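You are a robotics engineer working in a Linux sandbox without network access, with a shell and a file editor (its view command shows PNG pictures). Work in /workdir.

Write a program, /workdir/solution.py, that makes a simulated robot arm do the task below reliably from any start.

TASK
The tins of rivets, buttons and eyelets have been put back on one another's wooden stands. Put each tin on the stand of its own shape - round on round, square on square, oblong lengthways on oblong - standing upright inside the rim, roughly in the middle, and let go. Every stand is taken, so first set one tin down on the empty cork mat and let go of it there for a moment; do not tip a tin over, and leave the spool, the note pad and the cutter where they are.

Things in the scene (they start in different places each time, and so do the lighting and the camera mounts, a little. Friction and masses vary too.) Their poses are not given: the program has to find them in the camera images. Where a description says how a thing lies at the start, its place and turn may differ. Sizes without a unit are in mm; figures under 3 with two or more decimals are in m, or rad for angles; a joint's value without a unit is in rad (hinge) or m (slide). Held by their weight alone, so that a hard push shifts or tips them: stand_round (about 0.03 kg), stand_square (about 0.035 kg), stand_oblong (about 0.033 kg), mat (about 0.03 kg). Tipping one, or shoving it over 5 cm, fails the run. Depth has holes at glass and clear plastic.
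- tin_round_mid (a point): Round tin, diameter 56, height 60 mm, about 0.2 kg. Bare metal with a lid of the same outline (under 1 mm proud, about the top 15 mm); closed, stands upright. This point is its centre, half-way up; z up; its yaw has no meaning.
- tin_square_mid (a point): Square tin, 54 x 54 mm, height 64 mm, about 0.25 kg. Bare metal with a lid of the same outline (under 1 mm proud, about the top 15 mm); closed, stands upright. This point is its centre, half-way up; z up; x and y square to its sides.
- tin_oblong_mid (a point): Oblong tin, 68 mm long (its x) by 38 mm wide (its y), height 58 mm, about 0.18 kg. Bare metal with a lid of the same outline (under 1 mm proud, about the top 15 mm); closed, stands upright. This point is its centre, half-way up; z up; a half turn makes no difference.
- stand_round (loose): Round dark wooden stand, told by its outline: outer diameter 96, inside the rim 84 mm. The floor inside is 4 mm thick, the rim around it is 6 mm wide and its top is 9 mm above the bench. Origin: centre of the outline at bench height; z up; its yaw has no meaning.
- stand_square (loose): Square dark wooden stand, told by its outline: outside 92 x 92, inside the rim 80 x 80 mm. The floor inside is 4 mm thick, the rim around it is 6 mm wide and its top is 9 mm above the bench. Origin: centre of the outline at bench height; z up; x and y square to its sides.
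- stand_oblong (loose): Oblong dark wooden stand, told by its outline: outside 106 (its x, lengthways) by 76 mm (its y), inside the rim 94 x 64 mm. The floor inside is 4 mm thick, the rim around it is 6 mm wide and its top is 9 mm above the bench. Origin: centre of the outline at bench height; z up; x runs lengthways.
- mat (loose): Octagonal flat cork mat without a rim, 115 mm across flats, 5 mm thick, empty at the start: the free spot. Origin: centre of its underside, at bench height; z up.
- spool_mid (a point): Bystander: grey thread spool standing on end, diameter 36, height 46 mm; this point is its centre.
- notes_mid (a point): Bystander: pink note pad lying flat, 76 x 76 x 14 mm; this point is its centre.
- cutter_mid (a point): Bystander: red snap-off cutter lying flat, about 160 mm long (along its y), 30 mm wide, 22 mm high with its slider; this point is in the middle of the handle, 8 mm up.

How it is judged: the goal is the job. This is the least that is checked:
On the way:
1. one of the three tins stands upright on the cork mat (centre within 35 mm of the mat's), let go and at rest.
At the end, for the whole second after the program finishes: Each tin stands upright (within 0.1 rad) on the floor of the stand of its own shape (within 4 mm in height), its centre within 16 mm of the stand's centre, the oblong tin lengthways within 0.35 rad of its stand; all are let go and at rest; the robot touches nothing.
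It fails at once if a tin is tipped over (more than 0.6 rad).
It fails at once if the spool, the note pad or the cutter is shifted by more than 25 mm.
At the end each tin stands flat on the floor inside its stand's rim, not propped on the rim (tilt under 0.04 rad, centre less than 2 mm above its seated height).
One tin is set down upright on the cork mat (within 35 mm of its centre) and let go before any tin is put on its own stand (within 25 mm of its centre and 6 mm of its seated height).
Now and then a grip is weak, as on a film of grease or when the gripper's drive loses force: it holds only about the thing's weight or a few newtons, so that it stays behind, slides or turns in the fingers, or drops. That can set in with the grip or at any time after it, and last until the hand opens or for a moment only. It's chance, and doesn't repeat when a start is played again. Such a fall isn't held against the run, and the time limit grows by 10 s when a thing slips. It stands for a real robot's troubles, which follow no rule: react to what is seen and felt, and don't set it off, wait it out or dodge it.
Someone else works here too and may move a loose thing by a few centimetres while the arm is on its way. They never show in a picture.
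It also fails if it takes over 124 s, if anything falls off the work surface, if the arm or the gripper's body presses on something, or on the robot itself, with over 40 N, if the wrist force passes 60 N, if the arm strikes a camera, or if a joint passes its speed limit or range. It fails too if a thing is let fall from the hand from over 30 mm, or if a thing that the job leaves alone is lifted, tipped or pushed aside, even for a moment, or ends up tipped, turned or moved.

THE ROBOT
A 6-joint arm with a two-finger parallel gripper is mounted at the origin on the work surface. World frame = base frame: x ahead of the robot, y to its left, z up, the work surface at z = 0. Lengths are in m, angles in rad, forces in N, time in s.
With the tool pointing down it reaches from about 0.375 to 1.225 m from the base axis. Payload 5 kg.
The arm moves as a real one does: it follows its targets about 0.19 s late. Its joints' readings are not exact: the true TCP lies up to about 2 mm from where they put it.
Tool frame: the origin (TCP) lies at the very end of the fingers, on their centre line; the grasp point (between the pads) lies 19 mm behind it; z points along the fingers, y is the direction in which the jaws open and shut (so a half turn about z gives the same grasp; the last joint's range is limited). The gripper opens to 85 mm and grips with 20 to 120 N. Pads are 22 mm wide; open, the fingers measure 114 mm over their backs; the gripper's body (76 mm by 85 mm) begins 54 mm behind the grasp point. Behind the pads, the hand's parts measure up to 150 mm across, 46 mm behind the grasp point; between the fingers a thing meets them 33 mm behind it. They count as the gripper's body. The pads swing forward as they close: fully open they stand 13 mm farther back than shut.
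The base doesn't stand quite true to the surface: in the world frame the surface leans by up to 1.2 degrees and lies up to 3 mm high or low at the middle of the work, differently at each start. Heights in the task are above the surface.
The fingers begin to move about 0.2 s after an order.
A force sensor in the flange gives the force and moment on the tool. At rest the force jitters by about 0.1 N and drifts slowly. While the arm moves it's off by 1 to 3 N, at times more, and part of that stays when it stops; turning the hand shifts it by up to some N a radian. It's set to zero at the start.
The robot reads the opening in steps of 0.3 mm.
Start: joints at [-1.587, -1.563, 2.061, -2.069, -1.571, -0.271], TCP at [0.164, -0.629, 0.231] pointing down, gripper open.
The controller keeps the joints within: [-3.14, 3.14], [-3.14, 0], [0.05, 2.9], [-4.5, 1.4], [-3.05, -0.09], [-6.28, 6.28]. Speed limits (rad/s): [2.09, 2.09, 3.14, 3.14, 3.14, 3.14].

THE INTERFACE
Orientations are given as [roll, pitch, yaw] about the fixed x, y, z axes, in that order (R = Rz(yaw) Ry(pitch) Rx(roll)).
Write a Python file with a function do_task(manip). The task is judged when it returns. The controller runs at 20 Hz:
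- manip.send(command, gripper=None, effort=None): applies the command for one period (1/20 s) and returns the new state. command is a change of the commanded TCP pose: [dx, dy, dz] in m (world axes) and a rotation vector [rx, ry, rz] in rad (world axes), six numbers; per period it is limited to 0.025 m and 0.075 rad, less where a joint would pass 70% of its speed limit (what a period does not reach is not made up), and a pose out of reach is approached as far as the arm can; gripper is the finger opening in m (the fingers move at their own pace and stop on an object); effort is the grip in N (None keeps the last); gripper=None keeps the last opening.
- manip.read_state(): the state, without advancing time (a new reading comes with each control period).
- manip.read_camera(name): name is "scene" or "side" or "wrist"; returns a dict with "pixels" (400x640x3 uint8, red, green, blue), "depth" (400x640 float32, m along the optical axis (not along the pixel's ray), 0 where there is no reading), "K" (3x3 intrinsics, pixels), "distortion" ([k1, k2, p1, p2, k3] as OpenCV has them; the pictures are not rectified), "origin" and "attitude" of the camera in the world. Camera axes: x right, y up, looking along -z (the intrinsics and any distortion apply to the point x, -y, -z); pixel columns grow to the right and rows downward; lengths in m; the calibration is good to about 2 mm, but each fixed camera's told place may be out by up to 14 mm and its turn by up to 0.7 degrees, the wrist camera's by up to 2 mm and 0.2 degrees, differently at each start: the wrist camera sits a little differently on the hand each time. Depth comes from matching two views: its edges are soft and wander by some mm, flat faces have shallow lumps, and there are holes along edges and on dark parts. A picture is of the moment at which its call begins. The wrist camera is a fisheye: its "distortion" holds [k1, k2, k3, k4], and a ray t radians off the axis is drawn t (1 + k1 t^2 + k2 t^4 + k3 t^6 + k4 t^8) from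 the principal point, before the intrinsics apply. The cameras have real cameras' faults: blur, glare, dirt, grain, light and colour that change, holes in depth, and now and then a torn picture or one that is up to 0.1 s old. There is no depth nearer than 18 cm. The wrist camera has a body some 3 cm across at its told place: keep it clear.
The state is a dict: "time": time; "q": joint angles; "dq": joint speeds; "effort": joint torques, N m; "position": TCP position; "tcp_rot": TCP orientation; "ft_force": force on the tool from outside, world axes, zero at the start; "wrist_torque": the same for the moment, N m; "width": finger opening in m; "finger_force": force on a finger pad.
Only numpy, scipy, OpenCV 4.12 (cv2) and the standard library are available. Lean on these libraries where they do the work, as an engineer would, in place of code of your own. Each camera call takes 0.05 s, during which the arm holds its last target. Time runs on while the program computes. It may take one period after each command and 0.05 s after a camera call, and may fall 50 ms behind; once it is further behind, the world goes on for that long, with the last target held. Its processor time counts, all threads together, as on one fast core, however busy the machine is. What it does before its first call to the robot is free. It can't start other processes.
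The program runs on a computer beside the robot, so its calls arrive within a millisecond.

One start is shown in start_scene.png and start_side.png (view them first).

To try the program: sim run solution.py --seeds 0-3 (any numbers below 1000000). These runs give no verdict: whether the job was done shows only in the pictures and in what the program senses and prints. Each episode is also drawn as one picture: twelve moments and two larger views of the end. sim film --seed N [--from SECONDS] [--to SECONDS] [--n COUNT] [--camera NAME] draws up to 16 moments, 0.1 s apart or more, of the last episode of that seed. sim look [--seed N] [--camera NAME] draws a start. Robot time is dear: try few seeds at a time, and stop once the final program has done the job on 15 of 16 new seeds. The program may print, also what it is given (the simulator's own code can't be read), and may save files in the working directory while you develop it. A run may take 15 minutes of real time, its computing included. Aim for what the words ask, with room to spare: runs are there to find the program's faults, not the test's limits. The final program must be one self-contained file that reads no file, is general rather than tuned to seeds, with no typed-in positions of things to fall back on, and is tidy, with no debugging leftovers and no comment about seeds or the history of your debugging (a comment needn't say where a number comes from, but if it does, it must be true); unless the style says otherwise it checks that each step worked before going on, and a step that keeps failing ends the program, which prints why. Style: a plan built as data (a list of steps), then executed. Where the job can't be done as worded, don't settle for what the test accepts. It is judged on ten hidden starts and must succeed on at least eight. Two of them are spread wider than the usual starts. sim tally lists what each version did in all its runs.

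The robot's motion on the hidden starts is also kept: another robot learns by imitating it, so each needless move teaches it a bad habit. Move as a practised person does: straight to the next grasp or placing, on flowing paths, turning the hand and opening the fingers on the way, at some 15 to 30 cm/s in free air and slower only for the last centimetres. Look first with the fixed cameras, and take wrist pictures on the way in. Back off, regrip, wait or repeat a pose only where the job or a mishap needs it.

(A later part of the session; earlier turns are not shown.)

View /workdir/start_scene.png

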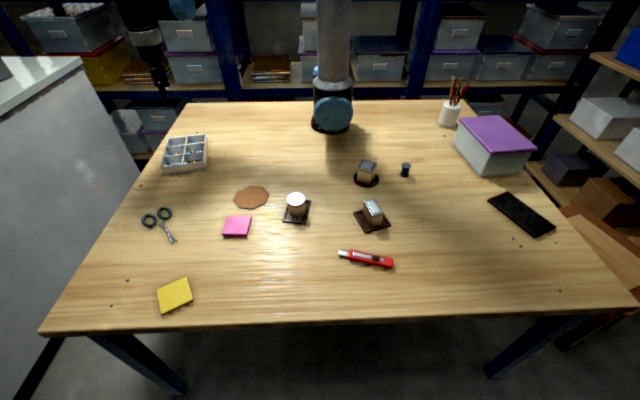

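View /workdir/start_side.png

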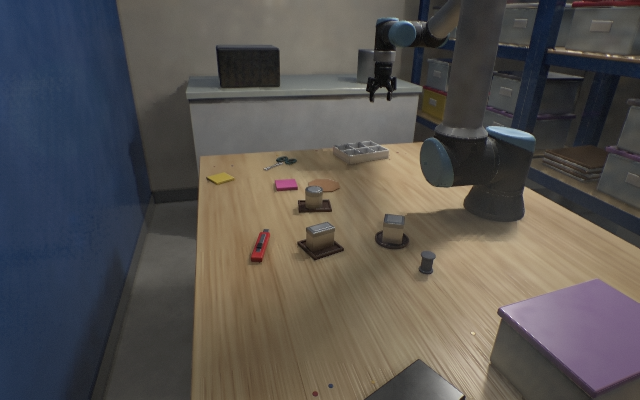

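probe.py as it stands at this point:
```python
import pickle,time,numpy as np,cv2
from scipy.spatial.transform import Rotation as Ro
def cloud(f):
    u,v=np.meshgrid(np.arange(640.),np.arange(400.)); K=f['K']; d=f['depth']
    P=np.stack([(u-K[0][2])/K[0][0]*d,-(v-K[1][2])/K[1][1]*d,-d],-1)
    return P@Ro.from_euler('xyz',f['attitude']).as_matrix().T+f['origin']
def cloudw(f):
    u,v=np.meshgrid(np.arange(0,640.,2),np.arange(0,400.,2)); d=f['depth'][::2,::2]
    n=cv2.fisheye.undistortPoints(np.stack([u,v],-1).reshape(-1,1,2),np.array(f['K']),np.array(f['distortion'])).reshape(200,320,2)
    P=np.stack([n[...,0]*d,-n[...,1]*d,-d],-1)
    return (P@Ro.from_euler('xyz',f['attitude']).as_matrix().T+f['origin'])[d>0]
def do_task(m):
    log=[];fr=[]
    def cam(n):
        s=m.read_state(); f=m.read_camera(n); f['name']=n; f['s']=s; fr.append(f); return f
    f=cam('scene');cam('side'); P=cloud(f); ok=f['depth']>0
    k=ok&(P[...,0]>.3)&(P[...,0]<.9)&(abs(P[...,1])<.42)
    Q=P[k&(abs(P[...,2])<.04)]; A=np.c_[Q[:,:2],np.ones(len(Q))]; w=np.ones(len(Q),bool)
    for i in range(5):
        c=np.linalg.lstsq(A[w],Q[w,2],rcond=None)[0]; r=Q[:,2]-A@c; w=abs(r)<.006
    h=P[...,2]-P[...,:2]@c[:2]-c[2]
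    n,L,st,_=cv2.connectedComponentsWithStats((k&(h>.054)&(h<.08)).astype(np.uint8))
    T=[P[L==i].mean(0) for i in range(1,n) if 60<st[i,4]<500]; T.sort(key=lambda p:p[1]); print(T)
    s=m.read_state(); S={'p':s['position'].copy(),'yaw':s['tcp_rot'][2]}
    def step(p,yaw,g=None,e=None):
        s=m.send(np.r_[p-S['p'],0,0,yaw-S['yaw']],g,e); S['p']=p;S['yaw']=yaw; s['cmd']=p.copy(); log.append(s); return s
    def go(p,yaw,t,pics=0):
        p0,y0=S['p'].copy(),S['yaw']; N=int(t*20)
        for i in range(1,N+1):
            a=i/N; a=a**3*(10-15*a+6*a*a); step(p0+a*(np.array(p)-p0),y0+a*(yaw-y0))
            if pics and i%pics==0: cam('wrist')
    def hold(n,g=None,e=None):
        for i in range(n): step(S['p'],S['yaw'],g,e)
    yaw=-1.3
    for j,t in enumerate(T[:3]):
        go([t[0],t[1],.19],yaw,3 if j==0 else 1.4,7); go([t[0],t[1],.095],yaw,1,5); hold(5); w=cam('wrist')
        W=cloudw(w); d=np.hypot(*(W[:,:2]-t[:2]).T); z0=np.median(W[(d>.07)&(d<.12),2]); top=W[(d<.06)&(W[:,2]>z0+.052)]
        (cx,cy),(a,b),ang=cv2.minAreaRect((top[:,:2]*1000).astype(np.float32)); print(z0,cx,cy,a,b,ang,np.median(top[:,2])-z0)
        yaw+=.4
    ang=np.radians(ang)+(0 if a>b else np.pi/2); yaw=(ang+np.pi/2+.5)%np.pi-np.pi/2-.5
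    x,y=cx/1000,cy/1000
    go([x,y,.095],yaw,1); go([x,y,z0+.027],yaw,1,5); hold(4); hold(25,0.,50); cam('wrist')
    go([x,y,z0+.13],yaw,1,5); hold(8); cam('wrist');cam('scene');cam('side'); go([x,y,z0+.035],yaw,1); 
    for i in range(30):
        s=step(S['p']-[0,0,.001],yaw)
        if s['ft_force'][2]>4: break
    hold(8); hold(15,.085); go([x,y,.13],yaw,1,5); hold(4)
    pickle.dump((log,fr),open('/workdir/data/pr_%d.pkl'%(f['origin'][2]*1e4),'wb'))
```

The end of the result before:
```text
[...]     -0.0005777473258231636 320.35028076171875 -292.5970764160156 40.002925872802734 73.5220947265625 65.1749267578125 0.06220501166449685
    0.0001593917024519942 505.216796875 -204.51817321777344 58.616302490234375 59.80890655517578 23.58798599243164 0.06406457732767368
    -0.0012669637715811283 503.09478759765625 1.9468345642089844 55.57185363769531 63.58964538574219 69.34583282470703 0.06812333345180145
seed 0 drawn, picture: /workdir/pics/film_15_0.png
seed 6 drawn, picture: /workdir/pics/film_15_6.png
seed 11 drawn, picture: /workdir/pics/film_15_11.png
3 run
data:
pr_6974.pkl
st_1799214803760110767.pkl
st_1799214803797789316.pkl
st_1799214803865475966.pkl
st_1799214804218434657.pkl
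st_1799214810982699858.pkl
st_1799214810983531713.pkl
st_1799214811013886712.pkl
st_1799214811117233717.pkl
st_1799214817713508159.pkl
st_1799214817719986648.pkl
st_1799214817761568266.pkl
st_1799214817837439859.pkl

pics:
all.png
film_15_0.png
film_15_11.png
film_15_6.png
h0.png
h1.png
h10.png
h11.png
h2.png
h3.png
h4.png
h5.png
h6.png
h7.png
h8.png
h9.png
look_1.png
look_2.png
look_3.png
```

```bash
cd /workdir; ls -la data/pr*; rm data/pr*
```

View /workdir/pics/film_15_6.png

```text
-rw-r--r-- 1 agent agent 67108864 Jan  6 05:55 data/pr_6974.pkl
```

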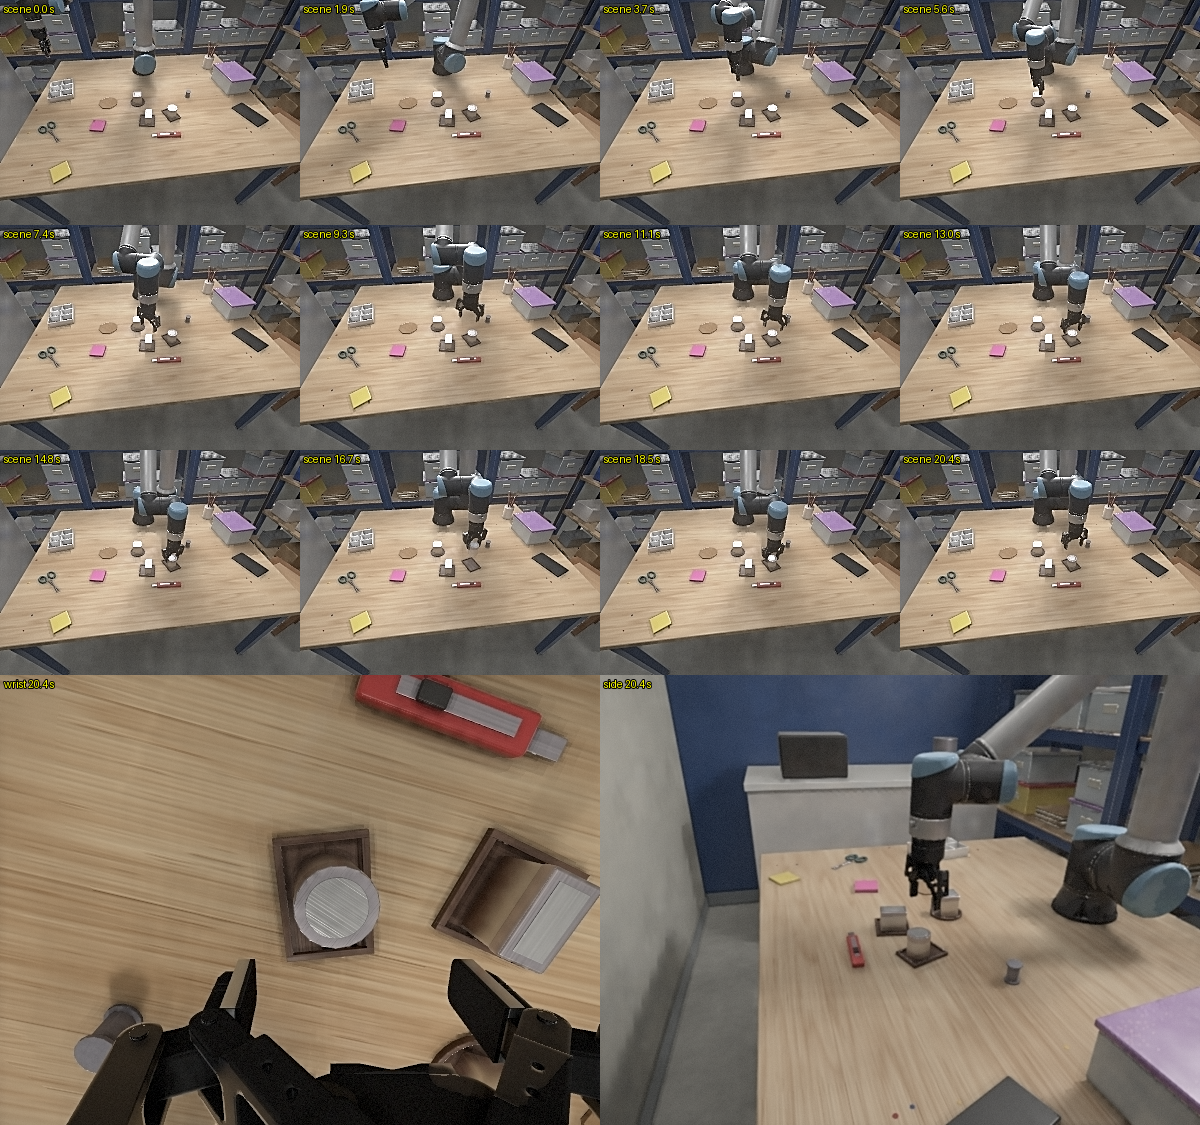

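```bash
cd /workdir; python3 - <<'E'
s=open('probe.py').read()
s=s.replace("go([x,y,z0+.035],yaw,1); ","go([x,y,z0+.031],yaw,1); ").replace("[0,0,.001]","[0,0,.0004]").replace(">4: break",">2: break").replace("    hold(8); hold(15","    step(np.r_[x,y,s['position'][2]+.0003],yaw); hold(8); hold(15").replace("0.,50)","0.,40)")
s=s[:s.index("    pickle.dump")]+"""    t='/workdir/data/pr_%d'%(f['origin'][2]*1e4)
    pickle.dump(log,open(t+'.log','wb'))
    for i,f in enumerate(fr): pickle.dump(f,open(t+'_%02d.f'%i,'wb'))
"""
open('probe.py','w').write(s)
E
sim run probe.py --seeds 0,7,11; ls data | grep log
cat > v2.py <<'E'
import pickle,glob,numpy as np
np.set_printoptions(suppress=True,precision=4,linewidth=200)
fn=sorted(glob.glob('data/*.log'))
for k,f in enumerate(fn):
  log=pickle.load(open(f,'rb'))
  print(f)
  for s in (log[:30]+log[-200:-10] if k==0 else log[-80:-35]): print('%.2f'%s['time'],s['cmd'],(s['position']-s['cmd'])*1000,s['ft_force'].round(1),'%.4f %.1f'%(s['width'],s['finger_force']))
E
python3 v2.py
```

```text
seed 0: ran (22.2 s)
  peaks (forces smoothed over 0.04 s; joint_speed as a share of its limit): {'wrist_N': 10.09, 'joint_speed': 0.35}
  printed:
    [array([ 0.46620135, -0.31528179,  0.07232702]), array([ 0.58740631, -0.20057838,  0.079938  ]), array([0.54922519, 0.16666504, 0.08469038])]
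    -5.510678609067787e-05 460.60443115234375 -316.24432373046875 71.61540222167969 43.99525451660156 14.109457969665527 0.06331621677087886
    0.0014935111439892679 580.0518798828125 -201.30477905273438 57.5117301940918 64.02204132080078 54.04556655883789 0.0692118732920504
    0.005449326511660066 539.9970703125 170.70147705078125 61.406105041503906 57.00665283203125 3.192049503326416 0.06535868692395039
seed 7: ran (22.2 s)
  peaks (forces smoothed over 0.04 s; joint_speed as a share of its limit): {'wrist_N': 16.8, 'joint_speed': 0.28}
  printed:
    [array([ 0.55592011, -0.24579127,  0.06790272]), array([ 0.64977494, -0.04139051,  0.07117621]), array([0.59257974, 0.06496498, 0.07688532])]
    -8.227898626139707e-05 557.7422485351562 -257.79351806640625 55.826759338378906 60.47000503540039 75.73727416992188 0.06459122820829685
    0.004234399292685917 647.2828369140625 -48.59116744995117 71.69879150390625 40.37006759643555 17.494863510131836 0.06261738307263374
    0.006211413580892874 588.525146484375 57.11726379394531 56.4167594909668 62.54349899291992 74.71574401855469 0.06767614884928742
seed 11: ran (22.2 s)
  peaks (forces smoothed over 0.04 s; joint_speed as a share of its limit): {'wrist_N': 17.74, 'joint_speed': 0.25}
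  printed:
    [array([ 0.33040245, -0.3011491 ,  0.06062737]), array([ 0.51090177, -0.21450335,  0.06218366]), array([ 0.5045958 , -0.01171286,  0.06485393])]
    -0.0005777473258231636 320.35028076171875 -292.5970764160156 40.002925872802734 73.5220947265625 65.1749267578125 0.06220501166449685
    0.0001593917024519942 505.216796875 -204.51817321777344 58.616302490234375 59.80890655517578 23.58798599243164 0.06406457732767368
    -0.0012669637715811283 503.09478759765625 1.9468345642089844 55.57185363769531 63.58964538574219 69.34583282470703 0.06812333345180145
seed 0 drawn, picture: /workdir/pics/film_18_0.png
seed 7 drawn, picture: /workdir/pics/film_18_7.png
seed 11 drawn, picture: /workdir/pics/film_18_11.png
3 run
pr_6763.log
pr_6946.log
pr_7147.log
data/pr_6763.log
0.15 [ 0.1639 -0.629   0.2313] [-0.0238 -0.0144  0.0038] [-0.1 -0.  -0.2] 0.0854 0.0
0.20 [ 0.164  -0.6289  0.2313] [-0.1434 -0.1304  0.0212] [-0.  -0.2  0.1] 0.0854 0.0
0.25 [ 0.1643 -0.6286  0.2313] [-0.4353 -0.4202  0.0414] [-0.  0.  0.] 0.0854 0.0
0.30 [ 0.1649 -0.628   0.2312] [-0.9596 -0.9487  0.1032] [-0.1 -0.3  0.2] 0.0854 0.0
0.35 [ 0.1658 -0.6271  0.2311] [-1.7682 -1.7344  0.191 ] [ 0.1  0.1 -0.1] 0.0854 0.0
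0.40 [ 0.1672 -0.6258  0.231 ] [-2.8192 -2.758   0.3022] [-0.  -0.2 -0.3] 0.0854 0.0
0.45 [ 0.169  -0.624   0.2308] [-4.1117 -4.0164  0.4346] [ 0.  -0.5 -0.1] 0.0854 0.0
0.55 [ 0.1714 -0.6217  0.2306] [-4.5844 -4.4748  0.4804] [-0.1 -0.1  0. ] 0.0854 0.0
0.60 [ 0.1743 -0.6188  0.2302] [-6.4656 -6.3197  0.6768] [-0.8 -0.4 -0.5] 0.0854 0.0
0.65 [ 0.1778 -0.6154  0.2299] [-8.6062 -8.4224  0.9155] [-1.  -0.6 -0.4] 0.0854 0.0
0.70 [ 0.1818 -0.6114  0.2294] [-10.803  -10.5894   1.1447] [-1.3 -0.2  0.1] 0.0854 0.0
0.75 [ 0.1865 -0.6068  0.2289] [-13.0381 -12.7897   1.3858] [-1.  -0.9  0.4] 0.0854 0.0
0.80 [ 0.1919 -0.6016  0.2284] [-15.2849 -15.0029   1.6159] [-0.9 -0.7 -1.4] 0.0854 0.0
0.85 [ 0.1978 -0.5958  0.2278] [-17.5449 -17.2487   1.8659] [-1.1 -0.3 -0.1] 0.0854 0.0
0.95 [ 0.2044 -0.5894  0.2271] [-15.3533 -15.142    1.631 ] [0.1 0.4 0.6] 0.0854 0.0
1.00 [ 0.2116 -0.5823  0.2263] [-18.6674 -18.3711   1.9859] [-0.5 -0.9  0.3] 0.0854 0.0
1.05 [ 0.2194 -0.5747  0.2255] [-22.0848 -21.7686   2.3697] [-0.1 -1.4 -0.1] 0.0854 0.0
1.10 [ 0.2278 -0.5665  0.2246] [-25.1338 -24.8051   2.6962] [-0.4 -0.5 -0.2] 0.0854 0.0
1.15 [ 0.2367 -0.5578  0.2237] [-27.7951 -27.4423   2.9327] [ 0.2  0.4 -0.8] 0.0854 0.0
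1.20 [ 0.2461 -0.5486  0.2227] [-30.1444 -29.8622   3.239 ] [ 0.1 -0.8 -0.1] 0.0854 0.0
1.25 [ 0.256  -0.5389  0.2216] [-32.2565 -32.025    3.4789] [-0.7 -0.5 -0.5] 0.0854 0.0
1.35 [ 0.2664 -0.5288  0.2205] [-25.9511 -25.9313   2.8153] [-0.1  0.5 -0.1] 0.0854 0.0
1.40 [ 0.2772 -0.5183  0.2194] [-29.8321 -29.6479   3.2147] [-0.6 -0.7 -1.1] 0.0854 0.0
1.45 [ 0.2883 -0.5074  0.2182] [-33.6108 -33.4263   3.6513] [ 0.5 -1.3  0.3] 0.0854 0.0
1.50 [ 0.2997 -0.4962  0.217 ] [-36.5897 -36.4549   3.9788] [-0.8  0.2  0.8] 0.0854 0.0
1.55 [ 0.3114 -0.4848  0.2158] [-38.8137 -38.7591   4.2164] [-0.6 -2.2  1.4] 0.0854 0.0
1.60 [ 0.3234 -0.4731  0.2145] [-40.464  -40.5026   4.3887] [-1.8 -2.6 -0.1] 0.0854 0.0
1.65 [ 0.3354 -0.4613  0.2132] [-41.6876 -41.822    4.5288] [-2.9 -0.2  0.5] 0.0854 0.0
1.75 [ 0.3476 -0.4494  0.212 ] [-31.9519 -32.4033   3.5555] [ 2.3 -0.4  1.3] 0.0854 0.0
1.80 [ 0.3599 -0.4374  0.2107] [-35.4869 -35.612    3.8468] [-0.5 -2.7  1.1] 0.0854 0.0
9.90 [0.5926 0.065  0.1845] [ 0.1803 -0.2127  4.96  ] [-0.7  0.2  0.2] 0.0854 0.0
9.95 [0.5926 0.065  0.1802] [ 0.1654 -0.1283  8.5765] [-0.6  0.4  1. ] 0.0854 0.0
10.05 [0.5926 0.065  0.1745] [ 0.123  -0.0497 10.5424] [-0.8  1.  -0.1] 0.0854 0.0
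10.10 [0.5926 0.065  0.1677] [ 0.0789 -0.0289 15.1369] [-1.8  1.1  0.5] 0.0854 0.0
10.15 [0.5926 0.065  0.1598] [ 0.183  -0.0334 19.9323] [-1.3  0.4  0.3] 0.0854 0.0
10.20 [0.5926 0.065  0.1513] [ 0.2779 -0.0388 24.044 ] [-1.4  0.4 -0. ] 0.0854 0.0
10.25 [0.5926 0.065  0.1425] [ 0.3073 -0.0442 27.254 ] [-1.2  1.3  0.7] 0.0854 0.0
10.35 [0.5926 0.065  0.1337] [ 0.2069 -0.0372 22.4184] [-1.7  1.2 -2.1] 0.0854 0.0
10.40 [0.5926 0.065  0.1252] [ 0.1093 -0.0274 24.9695] [-2.  -0.4  1.4] 0.0854 0.0
10.45 [0.5926 0.065  0.1173] [ 0.1949 -0.0271 26.6344] [-0.5  1.2  1.1] 0.0854 0.0
10.50 [0.5926 0.065  0.1105] [ 0.2937 -0.0458 26.6562] [-0.7 -0.   1.1] 0.0854 0.0
10.55 [0.5926 0.065  0.1048] [ 0.2863 -0.0457 25.0503] [-1.4  0.1  1.8] 0.0854 0.0
10.65 [0.5926 0.065  0.1005] [ 0.1567 -0.0315 15.8472] [-1.9  1.5  0.7] 0.0854 0.0
10.70 [0.5926 0.065  0.0975] [-0.0292 -0.01   13.8511] [-2.4  1.  -0. ] 0.0854 0.0
10.75 [0.5926 0.065  0.0958] [-0.0216 -0.0129 11.4499] [-2.   0.6  0.1] 0.0854 0.0
10.80 [0.5926 0.065  0.0951] [-0.0195 -0.0017  8.5527] [-2.  1.  0.] 0.0854 0.0
10.85 [0.5926 0.065  0.095 ] [-0.0661  0.005   5.6662] [-1.3  1.1  0.4] 0.0854 0.0
10.95 [0.5926 0.065  0.095 ] [-0.1176  0.0163  2.0349] [-0.6  1.1 -0.3] 0.0854 0.0
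11.00 [0.5926 0.065  0.095 ] [-0.106   0.0097  1.1537] [-0.2  1.8 -0.3] 0.0854 0.0
11.05 [0.5926 0.065  0.095 ] [-0.0853  0.0153  0.6489] [-0.8  1.5 -0. ] 0.0854 0.0
11.10 [0.5926 0.065  0.095 ] [-0.0458  0.0051  0.3782] [-0.9  1.2 -0.1] 0.0854 0.0
11.15 [0.5926 0.065  0.095 ] [-0.0358  0.0031  0.2069] [-0.9  1.   0.3] 0.0854 0.0
11.25 [0.5926 0.065  0.095 ] [-0.0087  0.0123  0.0676] [-1.   1.1  0.2] 0.0854 0.0
11.30 [0.5925 0.0649 0.095 ] [0.0223 0.0731 0.0387] [-0.9  0.9  0.2] 0.0854 0.0
11.35 [0.5925 0.0648 0.095 ] [0.0987 0.1938 0.0241] [-0.8  0.7  0.3] 0.0854 0.0
11.40 [0.5923 0.0645 0.095 ] [0.2095 0.396  0.0118] [-0.5  0.7  0. ] 0.0854 0.0
11.45 [0.5922 0.0642 0.095 ] [0.366  0.6652 0.0091] [-0.5  0.5  0.2] 0.0854 0.0
11.50 [0.5919 0.0637 0.095 ] [0.534  1.0201 0.0037] [-0.   0.7  0.2] 0.0854 0.0
11.55 [0.5916 0.0631 0.095 ] [ 0.7096  1.3949 -0.0002] [-0.8  0.1  0.4] 0.0854 0.0
11.60 [0.5913 0.0625 0.095 ] [0.8893 1.7336 0.0023] [-0.6 -0.   0.6] 0.0854 0.0
11.65 [0.5909 0.0618 0.095 ] [1.0492 2.038  0.0073] [-0.6  1.3  0.5] 0.0854 0.0
11.70 [0.5906 0.061  0.095 ] [ 1.1659  2.2833 -0.005 ] [-1.2  1.   0.6] 0.0854 0.0
11.75 [0.5902 0.0603 0.095 ] [1.2601 2.4408 0.0074] [-1.3  0.4  0.5] 0.0854 0.0
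11.80 [0.5898 0.0596 0.095 ] [ 1.291   2.5124 -0.0015] [-1.6  0.5 -0.3] 0.0854 0.0
11.85 [0.5895 0.059  0.095 ] [1.2843 2.4902 0.0033] [-1.1  1.3 -0.6] 0.0854 0.0
11.90 [0.5892 0.0584 0.095 ] [1.2273 2.3826 0.0013] [-1.6  2.3  0.2] 0.0854 0.0
11.95 [0.5889 0.0579 0.095 ] [ 1.1093  2.177  -0.0054] [-0.8  1.1 -0.2] 0.0854 0.0
12.00 [0.5888 0.0576 0.095 ] [ 0.9722  1.9064 -0.0038] [-1.2  1.1 -0.3] 0.0854 0.0
12.05 [0.5886 0.0573 0.095 ] [ 0.7976  1.5752 -0.01  ] [-1.6  1.4  0. ] 0.0854 0.0
12.10 [0.5886 0.0572 0.095 ] [0.6272 1.2185 0.0051] [-0.9  0.9 -0.2] 0.0854 0.0
12.15 [0.5885 0.0571 0.095 ] [ 0.4416  0.8733 -0.003 ] [-1.2  1.  -0.1] 0.0854 0.0
12.20 [0.5885 0.0571 0.095 ] [ 0.286   0.571  -0.0064] [-0.9  0.8 -0.1] 0.0854 0.0
12.25 [0.5885 0.0571 0.0949] [0.1699 0.3545 0.0748] [-0.5  0.9  0.2] 0.0854 0.0
12.30 [0.5885 0.0571 0.0945] [0.1006 0.2178 0.5237] [-0.8  1.  -0. ] 0.0854 0.0
12.35 [0.5885 0.0571 0.0934] [0.0671 0.1228 1.5942] [-1.2  0.8  0. ] 0.0854 0.0
12.40 [0.5885 0.0571 0.0914] [0.0524 0.0701 3.325 ] [-1.6  1.   0.2] 0.0854 0.0
12.45 [0.5885 0.0571 0.0886] [0.0724 0.0352 5.6308] [-1.7  0.7  0.8] 0.0854 0.0
12.55 [0.5885 0.0571 0.0849] [0.0643 0.0065 6.8668] [-1.6  1.3 -0.4] 0.0854 0.0
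12.60 [0.5885 0.0571 0.0805] [0.0391 0.0069 9.8578] [-1.1  0.9 -0.1] 0.0854 0.0
12.65 [0.5885 0.0571 0.0754] [ 0.1115 -0.0029 12.957 ] [-1.2  2.1  1.1] 0.0854 0.0
12.70 [0.5885 0.0571 0.0699] [ 0.1714 -0.017  15.6739] [-1.9  0.8  1.3] 0.0854 0.0
12.75 [0.5885 0.0571 0.0641] [ 0.1952 -0.0191 17.7503] [-1.  1.  1.] 0.0854 0.0
12.85 [0.5885 0.0571 0.0584] [ 0.0988 -0.0121 14.59  ] [-1.6  1.6 -1.2] 0.0854 0.0
12.90 [0.5885 0.0571 0.0528] [ 0.0221 -0.0061 16.2873] [-2.2  1.4  1.4] 0.0854 0.0
12.95 [0.5885 0.0571 0.0477] [ 0.0992 -0.0182 17.3282] [-2.2  1.2  1. ] 0.0854 0.0
13.00 [0.5885 0.0571 0.0433] [ 0.1475 -0.0249 17.3403] [-1.   1.   0.3] 0.0854 0.0
13.05 [0.5885 0.0571 0.0396] [ 0.1342 -0.0242 16.2985] [-1.7  0.9 -0. ] 0.0854 0.0
13.15 [0.5885 0.0571 0.0368] [ 0.0102 -0.0103 10.3438] [-1.8  1.3 -0.5] 0.0854 0.0
13.20 [0.5885 0.0571 0.0349] [-0.0633  0.0032  9.0681] [-1.3  0.4 -0.5] 0.0854 0.0
13.25 [0.5885 0.0571 0.0337] [-0.0548  0.0041  7.4628] [-1.3  1.4 -0.1] 0.0854 0.0
13.30 [0.5885 0.0571 0.0333] [-0.0449  0.0004  5.5506] [-0.7  0.5  0.4] 0.0854 0.0
13.35 [0.5885 0.0571 0.0332] [-0.0648 -0.0013  3.6881] [-1.2  0.5  0.2] 0.0854 0.0
13.45 [0.5885 0.0571 0.0332] [-0.0866  0.0102  1.331 ] [-1.1  0.7  0.7] 0.0854 0.0
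13.50 [0.5885 0.0571 0.0332] [-0.0793  0.0132  0.7566] [-1.2  0.9  0.6] 0.0854 0.0
13.55 [0.5885 0.0571 0.0332] [-0.052   0.0092  0.4315] [-1.3  0.5  0.4] 0.0854 0.0
13.60 [0.5885 0.0571 0.0332] [-0.0469  0.0114  0.2343] [-1.2  0.6  0.5] 0.0854 0.0
13.65 [0.5885 0.0571 0.0332] [-0.0289  0.0034  0.1331] [-1.4  0.5  0.7] 0.0854 0.0
13.70 [0.5885 0.0571 0.0332] [-0.0139  0.0046  0.0802] [-1.4  0.8  0.5] 0.0854 0.0
13.75 [0.5885 0.0571 0.0332] [-0.0207  0.0064  0.0376] [-1.5  0.8  0.4] 0.0854 0.0
13.80 [0.5885 0.0571 0.0332] [-0.0138  0.0028  0.0263] [-1.4  0.8  0.7] 0.0854 0.0
13.85 [0.5885 0.0571 0.0332] [-0.0003  0.0009  0.02  ] [-1.3  0.7  0.5] 0.0798 0.0
13.90 [0.5885 0.0571 0.0332] [-0.012   0.0015  0.0078] [-1.5  0.7  0.4] 0.0732 0.0
13.95 [0.5885 0.0571 0.0332] [-0.0137  0.0071 -0.0003] [-1.6  0.6  0.6] 0.0663 0.0
14.00 [0.5885 0.0571 0.0332] [-0.008   0.0041  0.0047] [-1.4  0.7  0.6] 0.0590 0.0
14.05 [0.5885 0.0571 0.0332] [ 0.2613 -0.09    0.2493] [1.5 0.  7.1] 0.0534 41.6
14.10 [0.5885 0.0571 0.0332] [ 0.4408 -0.0918  0.3743] [-0.9 -0.2  6.1] 0.0534 43.3
14.15 [0.5885 0.0571 0.0332] [ 0.4469 -0.094   0.3731] [-1.3 -0.1  5.8] 0.0534 43.2
14.20 [0.5885 0.0571 0.0332] [ 0.4424 -0.0939  0.3732] [-1.2 -0.2  5.7] 0.0534 43.2
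14.25 [0.5885 0.0571 0.0332] [ 0.4509 -0.0977  0.3731] [-1.1 -0.1  5.8] 0.0534 43.2
14.30 [0.5885 0.0571 0.0332] [ 0.4523 -0.0978  0.3789] [-1.2 -0.2  5.6] 0.0534 43.2
14.35 [0.5885 0.0571 0.0332] [ 0.4442 -0.091   0.37  ] [-1.1 -0.2  5.6] 0.0534 43.2
14.40 [0.5885 0.0571 0.0332] [ 0.4497 -0.0931  0.3758] [-1.2 -0.2  5.8] 0.0534 43.2
14.45 [0.5885 0.0571 0.0332] [ 0.443  -0.0933  0.3735] [-1.2 -0.   5.4] 0.0534 43.2
14.50 [0.5885 0.0571 0.0332] [ 0.4457 -0.0978  0.3765] [-1.4 -0.2  5.7] 0.0534 43.2
14.55 [0.5885 0.0571 0.0332] [ 0.4507 -0.0957  0.3794] [-1.3 -0.2  5.7] 0.0534 43.2
14.60 [0.5885 0.0571 0.0332] [ 0.448  -0.0933  0.3747] [-1.5 -0.1  5.7] 0.0534 43.2
14.65 [0.5885 0.0571 0.0332] [ 0.4457 -0.0918  0.3726] [-1.4 -0.2  5.8] 0.0534 43.2
14.70 [0.5885 0.0571 0.0332] [ 0.4501 -0.1009  0.3745] [-1.3 -0.1  5.5] 0.0534 43.2
14.75 [0.5885 0.0571 0.0332] [ 0.4443 -0.0956  0.3715] [-1.3 -0.   5.8] 0.0534 43.2
14.80 [0.5885 0.0571 0.0332] [ 0.4498 -0.0978  0.3773] [-1.3 -0.2  5.8] 0.0534 43.2
14.85 [0.5885 0.0571 0.0332] [ 0.4473 -0.094   0.3746] [-1.4 -0.2  5.6] 0.0534 43.2
14.95 [0.5885 0.0571 0.0333] [ 0.4454 -0.0938  0.253 ] [-1.3 -0.2  5.4] 0.0534 43.2
15.00 [0.5885 0.0571 0.0341] [ 0.4367 -0.0912 -0.5051] [-1.  -0.1  5. ] 0.0534 43.2
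15.05 [0.5885 0.0571 0.036 ] [ 0.4128 -0.0899 -2.31  ] [-0.1  0.1  1.4] 0.0534 42.6
15.10 [0.5885 0.0571 0.0392] [ 0.0912 -0.0242 -5.416 ] [-1.2  0.6 -3.2] 0.0534 42.4
15.15 [0.5885 0.0571 0.0439] [-0.2484  0.0412 -9.4782] [-1.1  1.1 -4.1] 0.0534 42.4
15.25 [0.5885 0.0571 0.05  ] [ -0.3418   0.0744 -11.6528] [-1.   0.8 -3.6] 0.0534 42.4
15.30 [0.5885 0.0571 0.0574] [ -0.2874   0.056  -16.6448] [-0.5  0.2 -3.3] 0.0534 42.4
15.35 [0.5885 0.0571 0.0659] [ -0.3785   0.0634 -21.8204] [-2.1  0.1 -4.2] 0.0534 42.4
15.40 [0.5885 0.0571 0.0751] [ -0.4253   0.0686 -26.3584] [-1.2  1.7 -4.5] 0.0534 42.4
15.45 [0.5885 0.0571 0.0847] [ -0.3875   0.0639 -29.8897] [-1.5  2.1 -4.9] 0.0534 42.4
15.55 [0.5885 0.0571 0.0943] [ -0.0717   0.0143 -24.6853] [-1.7  0.5 -1.7] 0.0534 42.4
15.60 [0.5885 0.0571 0.1035] [  0.0694  -0.001  -27.4077] [-2.1  0.6 -4.2] 0.0534 42.4
15.65 [0.5885 0.0571 0.112 ] [ -0.0655   0.0164 -29.2423] [-2.5 -0.4 -4.1] 0.0534 42.4
15.70 [0.5885 0.0571 0.1194] [ -0.1187   0.0237 -29.277 ] [-0.1  0.7 -4.6] 0.0534 42.4
15.75 [0.5885 0.0571 0.1255] [ -0.0527   0.0172 -27.5503] [-0.5  0.  -4.4] 0.0534 42.4
15.85 [0.5885 0.0571 0.1302] [  0.1641  -0.0101 -17.4734] [-1.3  1.8 -1.1] 0.0534 42.4
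15.90 [0.5885 0.0571 0.1335] [  0.2017  -0.0119 -15.3263] [-1.5  1.6 -2.8] 0.0534 42.4
15.95 [0.5885 0.0571 0.1353] [  0.0704   0.0038 -12.7064] [-2.3  0.1 -3. ] 0.0534 42.4
16.00 [0.5885 0.0571 0.1361] [ 0.0053  0.0178 -9.5204] [-2.3  2.1 -2.4] 0.0534 42.4
16.05 [0.5885 0.0571 0.1362] [-0.0202  0.0246 -6.4107] [-2.4  0.1 -2.1] 0.0534 42.4
16.15 [0.5885 0.0571 0.1362] [-0.0484  0.0325 -2.4533] [-1.4  1.7 -2.9] 0.0534 42.4
16.20 [0.5885 0.0571 0.1362] [-0.1022  0.0333 -1.5199] [-1.3  1.2 -3.9] 0.0534 42.4
16.25 [0.5885 0.0571 0.1362] [-0.1435  0.0436 -0.9687] [-1.6  1.3 -3.7] 0.0534 42.4
16.30 [0.5885 0.0571 0.1362] [-0.1826  0.0478 -0.6568] [-1.6  1.1 -3.6] 0.0534 42.4
16.35 [0.5885 0.0571 0.1362] [-0.1831  0.0498 -0.4735] [-1.4  0.8 -4.1] 0.0534 42.4
16.40 [0.5885 0.0571 0.1362] [-0.2172  0.0478 -0.3811] [-1.4  0.7 -3.6] 0.0534 42.4
16.45 [0.5885 0.0571 0.1362] [-0.2296  0.0603 -0.3254] [-1.1  0.8 -3.6] 0.0534 42.4
16.50 [0.5885 0.0571 0.1362] [-0.2394  0.0546 -0.2931] [-1.3  0.9 -3.6] 0.0534 42.4
16.70 [0.5885 0.0571 0.1361] [-0.2467  0.0577 -0.1457] [-1.2  0.9 -3.9] 0.0534 42.4
16.75 [0.5885 0.0571 0.1354] [-0.2444  0.0563  0.5833] [-1.3  0.9 -3.8] 0.0534 42.4
16.80 [0.5885 0.0571 0.1336] [-0.2375  0.0553  2.2955] [-1.1  0.9 -3.6] 0.0534 42.4
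16.85 [0.5885 0.0571 0.1305] [-0.1986  0.0509  5.0841] [-1.1  0.5 -3.3] 0.0534 42.4
16.90 [0.5885 0.0571 0.126 ] [-0.1538  0.0449  8.7678] [-1.5  0.6 -2.9] 0.0534 42.4
16.95 [0.5885 0.0571 0.1201] [-0.0885  0.0346 13.0459] [-1.7  0.7 -2. ] 0.0534 42.4
17.00 [0.5885 0.0571 0.1129] [-0.0288  0.0295 17.5268] [-1.6  0.1 -2.3] 0.0534 42.4
17.05 [0.5885 0.0571 0.1048] [ 0.0274  0.0202 21.8028] [-1.2  1.5 -2.3] 0.0534 42.4
17.10 [0.5885 0.0571 0.0959] [ 0.0714  0.011  25.6002] [-0.9  1.3 -2.3] 0.0534 42.4
17.15 [0.5885 0.0571 0.0867] [ 0.1093  0.0049 28.6398] [-1.8  0.3 -1. ] 0.0534 42.4
17.20 [0.5885 0.0571 0.0775] [ 0.0959  0.0022 30.6254] [-0.4  0.9 -1.2] 0.0534 42.4
17.25 [0.5885 0.0571 0.0686] [ 0.1572 -0.0097 31.5425] [-0.9  0.1 -1.4] 0.0534 42.4
17.30 [0.5885 0.0571 0.0605] [ 0.1576 -0.014  31.2211] [-0.9  1.2 -1.3] 0.0534 42.4
17.35 [0.5885 0.0571 0.0534] [ 0.1289 -0.0146 29.7131] [-0.8  1.4 -2.4] 0.0534 42.4
17.40 [0.5885 0.0571 0.0475] [ 0.0759 -0.0104 27.1113] [-2.2  0.6 -2.7] 0.0534 42.4
17.45 [0.5885 0.0571 0.0429] [-0.0061  0.0006 23.5953] [-1.6  0.  -4.2] 0.0534 42.4
17.50 [0.5885 0.0571 0.0398] [-0.0859  0.0166 19.4344] [-1.9  0.2 -5.3] 0.0534 42.4
17.55 [0.5885 0.0571 0.0381] [-0.1352  0.0176 14.9751] [-1.   1.4 -4. ] 0.0534 42.4
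17.60 [0.5885 0.0571 0.0373] [-0.278   0.0408 10.5484] [-2.   0.5 -3.8] 0.0534 42.4
17.65 [0.5885 0.0571 0.0372] [-0.35    0.0605  6.8258] [-1.   0.5 -4.1] 0.0534 42.4
17.70 [0.5885 0.0571 0.0368] [-0.3923  0.0659  4.4453] [-1.4  0.5 -4.2] 0.0534 42.4
17.75 [0.5885 0.0571 0.0364] [-0.4005  0.0643  3.0329] [-1.2  1.3 -3.3] 0.0534 42.4
17.80 [0.5885 0.0571 0.036 ] [-0.3633  0.061   2.249 ] [-1.6  1.2 -3.5] 0.0534 42.4
17.85 [0.5885 0.0571 0.0356] [-0.3229  0.0638  1.8129] [-1.7  1.4 -3.9] 0.0534 42.4
17.90 [0.5885 0.0571 0.0352] [-0.294   0.0631  1.5738] [-1.4  1.6 -3.1] 0.0534 42.4
17.95 [0.5885 0.0571 0.0348] [-0.2769  0.0541  1.438 ] [-1.5  1.4 -2.7] 0.0534 42.4
18.00 [0.5885 0.0571 0.0344] [-0.2614  0.0557  1.3682] [-1.4  1.  -2.1] 0.0534 42.4
18.05 [0.5885 0.0571 0.034 ] [-0.2557  0.0567  1.3215] [-1.4  0.9 -2. ] 0.0534 42.4
18.10 [0.5885 0.0571 0.0336] [-0.2535  0.0548  1.2993] [-1.6  0.9 -2.7] 0.0534 42.4
18.15 [0.5885 0.0571 0.0332] [-0.2527  0.0599  1.2864] [-2.1  1.1 -2.7] 0.0534 42.4
18.20 [0.5885 0.0571 0.0328] [-0.2501  0.0532  1.2788] [-1.6  0.5 -2.6] 0.0534 42.4
18.25 [0.5885 0.0571 0.0324] [-0.2535  0.0582  1.2717] [-3.   0.4  0.9] 0.0534 43.0
18.30 [0.5885 0.0571 0.032 ] [0.0612 0.0004 1.5484] [-4.5  0.5 10.9] 0.0534 44.5
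18.35 [0.5885 0.0571 0.0339] [ 0.4254 -0.0558 -0.3753] [-6.1  0.9 18.1] 0.0534 45.6
18.40 [0.5885 0.0571 0.0339] [ 0.6924 -0.0959 -0.3537] [-5.5  0.9 16.1] 0.0534 45.5
18.45 [0.5885 0.0571 0.0339] [ 0.6208 -0.0764 -0.2513] [-0.6  0.4  3.4] 0.0534 43.5
18.50 [0.5885 0.0571 0.0339] [ 0.395  -0.0583 -0.2039] [-0.8  0.6  1. ] 0.0534 43.1
18.55 [0.5885 0.0571 0.0339] [ 0.1737 -0.022  -0.1845] [-1.3  0.5 -0.5] 0.0534 42.9
18.60 [0.5885 0.0571 0.0339] [ 0.0257  0.0071 -0.1744] [-1.4  0.3 -1.5] 0.0534 42.7
18.65 [0.5885 0.0571 0.0339] [-0.0532  0.0247 -0.1599] [-1.4  0.8 -1.9] 0.0534 42.6
18.70 [0.5885 0.0571 0.0339] [-0.1104  0.0252 -0.1573] [-1.8  0.6 -2. ] 0.0534 42.6
18.75 [0.5885 0.0571 0.0339] [-0.1382  0.0327 -0.1508] [-1.6  0.5 -2. ] 0.0534 42.6
18.80 [0.5885 0.0571 0.0339] [-0.1548  0.0407 -0.155 ] [-1.4  0.8 -2.2] 0.0534 42.6
18.85 [0.5885 0.0571 0.0339] [-0.1571  0.0418 -0.143 ] [-1.4  0.6 -2.2] 0.0534 42.6
18.90 [0.5885 0.0571 0.0339] [-0.1643  0.0378 -0.141 ] [-1.5  0.6 -2.4] 0.0534 42.6
18.95 [0.5885 0.0571 0.0339] [-0.1685  0.0414 -0.1436] [-1.5  0.6 -2.2] 0.0534 42.6
19.00 [0.5885 0.0571 0.0339] [-0.1242  0.0232 -0.106 ] [-1.7  0.4 -0.1] 0.0593 0.0
19.05 [0.5885 0.0571 0.0339] [-0.0482  0.0064 -0.0464] [-1.8  0.4 -0.4] 0.0666 0.0
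19.10 [0.5885 0.0571 0.0339] [-0.0148 -0.0012 -0.0108] [-1.3 -0.  -0.2] 0.0736 0.0
19.15 [0.5885 0.0571 0.0339] [-0.0105  0.0024 -0.0076] [-1.4  0.3 -0.2] 0.0802 0.0
19.20 [0.5885 0.0571 0.0339] [-0.005   0.0031 -0.0001] [-1.4  0.5 -0.2] 0.0847 0.0
19.25 [0.5885 0.0571 0.0339] [-0.0101  0.0064 -0.0032] [-1.5  0.3 -0.1] 0.0850 0.0
19.30 [0.5885 0.0571 0.0339] [-0.005   0.0074 -0.0004] [-1.4  0.4 -0.2] 0.0850 0.0
19.35 [0.5885 0.0571 0.0339] [-0.0014 -0.0004  0.0013] [-1.6  0.4 -0.3] 0.0850 0.0
19.40 [0.5885 0.0571 0.0339] [-0.007   0.     -0.0005] [-1.4  0.3 -0.3] 0.0850 0.0
19.45 [0.5885 0.0571 0.0339] [-0.006   0.0091 -0.0013] [-1.5  0.3 -0.3] 0.0850 0.0
19.50 [0.5885 0.0571 0.0339] [-0.013   0.0033 -0.0022] [-1.5  0.3 -0.4] 0.0850 0.0
19.55 [0.5885 0.0571 0.034 ] [-0.0104  0.0026 -0.1132] [-1.3  0.4 -0.2] 0.0850 0.0
19.60 [0.5885 0.0571 0.0347] [-0.0058  0.0047 -0.8124] [-1.5  0.6 -0.3] 0.0850 0.0
19.65 [0.5885 0.0571 0.0364] [-0.0196  0.0033 -2.477 ] [-1.8  0.6 -0.5] 0.0850 0.0
19.70 [0.5885 0.0571 0.0394] [-0.0882  0.0145 -5.1957] [-1.2  0.5 -0.6] 0.0850 0.0
19.75 [0.5885 0.0571 0.0438] [-0.0997  0.0121 -8.7553] [-1.2  0.6 -0.3] 0.0850 0.0
19.85 [0.5885 0.0571 0.0495] [ -0.0941   0.0143 -10.6948] [-0.5  1.2 -0.1] 0.0850 0.0
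19.90 [0.5885 0.0571 0.0565] [ -0.0434   0.0035 -15.3424] [-1.7  1.3 -0.5] 0.0850 0.0
19.95 [0.5885 0.0571 0.0644] [ -0.1272   0.0079 -20.1748] [-1.7  0.6 -0.5] 0.0850 0.0
20.00 [0.5885 0.0571 0.073 ] [ -0.1629   0.0118 -24.3974] [-1.8  1.  -1. ] 0.0850 0.0
20.05 [0.5885 0.0571 0.0819] [ -0.1277   0.0041 -27.6819] [-1.2  1.3 -0.8] 0.0850 0.0
20.15 [0.5885 0.0571 0.0909] [  0.149   -0.0275 -22.8301] [-1.4  2.7  1.7] 0.0850 0.0
20.20 [0.5885 0.0571 0.0995] [  0.2609  -0.0425 -25.3785] [-1.2  2.3  0.2] 0.0850 0.0
20.25 [0.5885 0.0571 0.1074] [  0.15    -0.0313 -27.0797] [-0.9  1.8 -0.6] 0.0850 0.0
20.30 [0.5885 0.0571 0.1143] [  0.1051  -0.027  -27.0979] [-2.3  1.2  0.4] 0.0850 0.0
data/pr_6946.log
16.75 [0.5031 0.0019 0.1279] [-0.1798  0.0639  0.6604] [ 1.6  0.1 -2.8] 0.0534 42.9
16.80 [0.5031 0.0019 0.1261] [-0.1714  0.0628  2.365 ] [ 1.5  0.  -2.8] 0.0534 42.9
16.85 [0.5031 0.0019 0.123 ] [-0.14    0.0566  5.1532] [ 1.3  0.6 -2.1] 0.0534 42.9
16.90 [0.5031 0.0019 0.1185] [-0.0905  0.0395  8.8353] [ 1.4  0.8 -1.5] 0.0534 42.9
16.95 [0.5031 0.0019 0.1126] [-0.0362  0.0216 13.0969] [ 1.2  0.1 -1.8] 0.0534 42.9
17.00 [0.5031 0.0019 0.1055] [ 0.0172  0.0078 17.5234] [ 1.3  0.6 -1.3] 0.0534 42.9
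17.05 [0.5031 0.0019 0.0973] [ 0.0889 -0.0157 21.858 ] [ 0.7 -0.2 -0.9] 0.0534 42.9
17.10 [0.5031 0.0019 0.0885] [ 0.1498 -0.0409 25.6669] [ 0.8 -0.7 -1.2] 0.0534 42.9
17.15 [0.5031 0.0019 0.0792] [ 0.1376 -0.0255 28.6304] [ 1.9 -0.8 -1.1] 0.0534 42.9
17.20 [0.5031 0.0019 0.07  ] [ 0.2339 -0.0684 30.6935] [ 1.  -0.3 -1.3] 0.0534 42.9
17.25 [0.5031 0.0019 0.0612] [ 0.2761 -0.0859 31.58  ] [ 0.4 -0.5 -1.8] 0.0534 42.9
17.30 [0.5031 0.0019 0.053 ] [ 0.279  -0.085  31.2502] [ 0.9 -0.3 -1.8] 0.0534 42.9
17.35 [0.5031 0.0019 0.0459] [ 0.2558 -0.0866 29.7383] [ 1.5  0.2 -1.5] 0.0534 42.9
17.40 [0.5031 0.0019 0.04  ] [ 0.2073 -0.0727 27.1454] [ 0.8  0.  -1.5] 0.0534 42.9
17.45 [0.5031 0.0019 0.0355] [ 0.1224 -0.0512 23.6349] [ 0.6 -1.  -2.1] 0.0534 42.9
17.50 [0.5031 0.0019 0.0324] [ 0.0333 -0.0267 19.4806] [ 1.4 -0.4 -1.9] 0.0534 42.9
17.55 [0.5031 0.0019 0.0306] [-0.0613  0.003  15.0103] [ 2.1  0.4 -2.9] 0.0534 42.9
17.60 [0.5031 0.0019 0.0298] [-0.1162  0.017  10.6545] [ 2.5  0.6 -2.9] 0.0534 42.9
17.65 [0.5031 0.0019 0.0297] [-0.2378  0.0584  6.8487] [ 1.6  0.2 -3.1] 0.0534 42.9
17.70 [0.5031 0.0019 0.0293] [-0.3065  0.0863  4.4959] [ 1.2 -0.6 -2.6] 0.0534 42.9
17.75 [0.5031 0.0019 0.0289] [-0.2893  0.0821  3.1654] [ 1.5  0.  -1.7] 0.0534 42.9
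17.80 [0.5031 0.0019 0.0285] [-0.2748  0.0814  2.3514] [ 1.5  0.4 -1.3] 0.0534 42.9
17.85 [0.5031 0.0019 0.0281] [-0.2523  0.0786  1.8964] [ 0.9  0.  -1.6] 0.0534 42.9
17.90 [0.5031 0.0019 0.0277] [-0.233   0.0736  1.6418] [ 0.9 -0.  -1. ] 0.0534 42.9
17.95 [0.5031 0.0019 0.0273] [-0.2056  0.0658  1.5148] [ 1.   0.2 -1.7] 0.0534 42.9
18.00 [0.5031 0.0019 0.0269] [-0.1975  0.0662  1.436 ] [ 1.4 -0.4 -2. ] 0.0534 42.9
18.05 [0.5031 0.0019 0.0265] [-0.1882  0.066   1.3937] [ 1.3 -0.2 -2. ] 0.0534 42.9
18.10 [0.5031 0.0019 0.0261] [-0.1826  0.0673  1.3685] [ 1.3 -0.1 -2.1] 0.0534 42.9
18.15 [0.5031 0.0019 0.0257] [-0.1828  0.0635  1.3563] [ 1.1 -0.3 -2.4] 0.0534 42.9
18.20 [0.5031 0.0019 0.0253] [-0.1779  0.0641  1.3507] [ 1.3 -0.3 -2.6] 0.0534 42.9
18.25 [0.5031 0.0019 0.0249] [-0.1834  0.0597  1.3434] [ 1.7  0.  -2.4] 0.0534 42.9
18.30 [0.5031 0.0019 0.0245] [-0.1733  0.0609  1.3483] [-4.1  1.2 13.9] 0.0534 44.6
18.35 [0.5031 0.0019 0.0262] [ 0.2483 -0.0895 -0.3583] [-3.3  1.4 19.1] 0.0534 45.0
18.40 [0.5031 0.0019 0.0262] [ 0.558  -0.2015 -0.3337] [-2.7  1.6 16.8] 0.0534 45.2
18.45 [0.5031 0.0019 0.0262] [ 0.5049 -0.1732 -0.2623] [ 2.  -0.4  1.8] 0.0534 43.5
18.50 [0.5031 0.0019 0.0262] [ 0.2757 -0.1038 -0.2359] [1.7 0.1 0.3] 0.0534 43.3
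18.55 [0.5031 0.0019 0.0262] [ 0.0689 -0.0272 -0.2255] [ 1.4 -0.1 -1.3] 0.0534 43.1
18.60 [0.5031 0.0019 0.0262] [-0.0635  0.017  -0.2074] [ 1.2  0.2 -1.8] 0.0534 43.0
18.65 [0.5031 0.0019 0.0262] [-0.132  0.046 -0.193] [ 1.4  0.3 -2.1] 0.0534 42.9
18.70 [0.5031 0.0019 0.0262] [-0.1652  0.0582 -0.176 ] [ 1.5 -0.  -2.3] 0.0534 42.9
18.75 [0.5031 0.0019 0.0262] [-0.1753  0.0592 -0.1608] [ 1.3  0.2 -2. ] 0.0534 42.9
18.80 [0.5031 0.0019 0.0262] [-0.1773  0.0611 -0.149 ] [ 1.2  0.3 -2.2] 0.0534 42.9
18.85 [0.5031 0.0019 0.0262] [-0.1847  0.0679 -0.1458] [ 1.4  0.3 -2.2] 0.0534 42.9
18.90 [0.5031 0.0019 0.0262] [-0.1795  0.0653 -0.139 ] [ 1.2  0.3 -2. ] 0.0534 42.9
18.95 [0.5031 0.0019 0.0262] [-0.1839  0.0651 -0.1378] [ 1.5  0.3 -2.1] 0.0534 42.9
data/pr_7147.log
16.75 [0.54   0.1707 0.1346] [-0.0824 -0.8504  0.441 ] [-5.8 -2.3 -2.6] 0.0552 42.6
16.80 [0.54   0.1707 0.1328] [-0.0716 -0.8522  2.1591] [-5.5 -2.5 -2.4] 0.0552 42.6
16.85 [0.54   0.1707 0.1297] [-0.0369 -0.846   4.9434] [-5.5 -2.4 -1.8] 0.0552 42.6
16.90 [0.54   0.1707 0.1252] [ 0.0131 -0.8443  8.6347] [-4.5 -2.8 -1.8] 0.0552 42.6
16.95 [0.54   0.1707 0.1193] [ 0.0747 -0.8419 12.9031] [-5.5 -3.5 -2.1] 0.0552 42.6
17.00 [0.54   0.1707 0.1122] [ 0.1332 -0.8415 17.3784] [-5.3 -3.1 -1.2] 0.0552 42.6
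17.05 [0.54   0.1707 0.104 ] [ 0.1893 -0.8361 21.6266] [-4.9 -2.8 -0.4] 0.0552 42.6
17.10 [0.54   0.1707 0.0952] [ 0.245  -0.8344 25.4616] [-4.6 -2.6 -0.9] 0.0552 42.6
17.15 [0.54   0.1707 0.0859] [ 0.2282 -0.8352 28.4428] [-6.1 -1.9 -0.7] 0.0552 42.6
17.20 [0.54   0.1707 0.0767] [ 0.2907 -0.8344 30.4845] [-5.1 -3.4 -1.9] 0.0552 42.6
17.25 [0.54   0.1707 0.0679] [ 0.3427 -0.8412 31.3878] [-5.7 -2.9 -1.4] 0.0552 42.6
17.30 [0.54   0.1707 0.0597] [ 0.3464 -0.8445 31.0646] [-6.7 -2.  -1.8] 0.0552 42.6
17.35 [0.54   0.1707 0.0526] [ 0.328  -0.8471 29.5564] [-5.4 -2.8 -2.5] 0.0552 42.6
17.40 [0.54   0.1707 0.0467] [ 0.2683 -0.8547 26.9533] [-6.4 -2.6 -2.8] 0.0552 42.6
17.45 [0.54   0.1707 0.0422] [ 0.1844 -0.8566 23.4405] [-6.3 -3.3 -3.7] 0.0552 42.6
17.50 [0.54   0.1707 0.0391] [ 0.0914 -0.8613 19.2754] [-5.4 -2.4 -3.1] 0.0552 42.6
17.55 [0.54   0.1707 0.0373] [ 0.0796 -0.8705 14.842 ] [-5.4 -1.7 -4. ] 0.0552 42.6
17.60 [0.54   0.1707 0.0366] [-0.0794 -0.8724 10.4127] [-5.8 -2.  -4.3] 0.0552 42.6
17.65 [0.54   0.1707 0.0364] [-0.1791 -0.8781  6.6046] [-5.5 -2.4 -3.7] 0.0552 42.6
17.70 [0.54   0.1707 0.036 ] [-0.2064 -0.8741  4.3173] [-6.2 -2.1 -2.7] 0.0552 42.6
17.75 [0.54   0.1707 0.0356] [-0.222  -0.8743  2.8969] [-6.1 -2.  -2.4] 0.0552 42.6
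17.80 [0.54   0.1707 0.0352] [-0.1882 -0.865   2.1094] [-5.5 -2.  -1.7] 0.0552 42.6
17.85 [0.54   0.1707 0.0348] [-0.155  -0.8614  1.6686] [-5.5 -1.7 -2.5] 0.0552 42.6
17.90 [0.54   0.1707 0.0344] [-0.1275 -0.8571  1.4256] [-5.3 -1.9 -2.5] 0.0552 42.6
17.95 [0.54   0.1707 0.034 ] [-0.1115 -0.8551  1.289 ] [-5.3 -2.  -1.7] 0.0552 42.6
18.00 [0.54   0.1707 0.0336] [-0.0988 -0.8581  1.2117] [-5.3 -2.2 -1.6] 0.0552 42.6
18.05 [0.54   0.1707 0.0332] [-0.0843 -0.8563  1.1743] [-4.9 -2.5 -1.4] 0.0552 42.6
18.10 [0.54   0.1707 0.0328] [-0.0895 -0.8539  1.1449] [-5.2 -2.6 -1.6] 0.0552 42.6
18.15 [0.54   0.1707 0.0324] [-0.0876 -0.854   1.1312] [-5.1 -2.5 -1.9] 0.0552 42.6
18.20 [0.54   0.1707 0.032 ] [-0.0834 -0.8466  1.1267] [-5.5 -2.9 -2.5] 0.0552 42.6
18.25 [0.54   0.1707 0.0316] [-0.0827 -0.8526  1.1224] [-5.9 -3.  -2.2] 0.0552 42.6
18.30 [0.54   0.1707 0.0312] [ 0.0991 -0.86    1.2666] [-6.1 -3.7  5.6] 0.0552 43.5
18.35 [0.54   0.1707 0.0328] [ 0.2899 -0.8623 -0.553 ] [-6.5 -3.9  6. ] 0.0552 43.9
18.40 [0.54   0.1707 0.0328] [ 0.3522 -0.8669 -0.7415] [-6.2 -3.7  6. ] 0.0552 44.2
18.45 [0.54   0.1707 0.0328] [ 0.2962 -0.8573 -0.6709] [-4.9 -3.2  0.5] 0.0552 43.6
18.50 [0.54   0.1707 0.0328] [ 0.1359 -0.8548 -0.6014] [-5.3 -3.2 -1.3] 0.0552 43.4
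18.55 [0.54   0.1707 0.0328] [ 0.0026 -0.8522 -0.5462] [-5.2 -2.8 -1.6] 0.0552 43.3
18.60 [0.54   0.1707 0.0328] [-0.0558 -0.8565 -0.4885] [-5.5 -3.  -1.6] 0.0552 43.3
18.65 [0.54   0.1707 0.0328] [-0.0728 -0.8543 -0.4343] [-5.3 -2.8 -2.1] 0.0552 43.3
18.70 [0.54   0.1707 0.0328] [-0.0758 -0.8519 -0.4032] [-5.1 -3.  -2. ] 0.0552 43.3
18.75 [0.54   0.1707 0.0328] [-0.0816 -0.8543 -0.3872] [-5.4 -2.9 -2. ] 0.0552 43.3
18.80 [0.54   0.1707 0.0328] [-0.0835 -0.8499 -0.3703] [-5.4 -2.9 -2.2] 0.0552 43.3
18.85 [0.54   0.1707 0.0328] [-0.0843 -0.8507 -0.3659] [-5.3 -3.  -1.9] 0.0552 43.3
18.90 [0.54   0.1707 0.0328] [-0.0855 -0.8547 -0.3646] [-5.3 -2.9 -2.1] 0.0552 43.3
18.95 [0.54   0.1707 0.0328] [-0.0841 -0.8506 -0.3582] [-5.3 -2.9 -2.1] 0.0552 43.3
```

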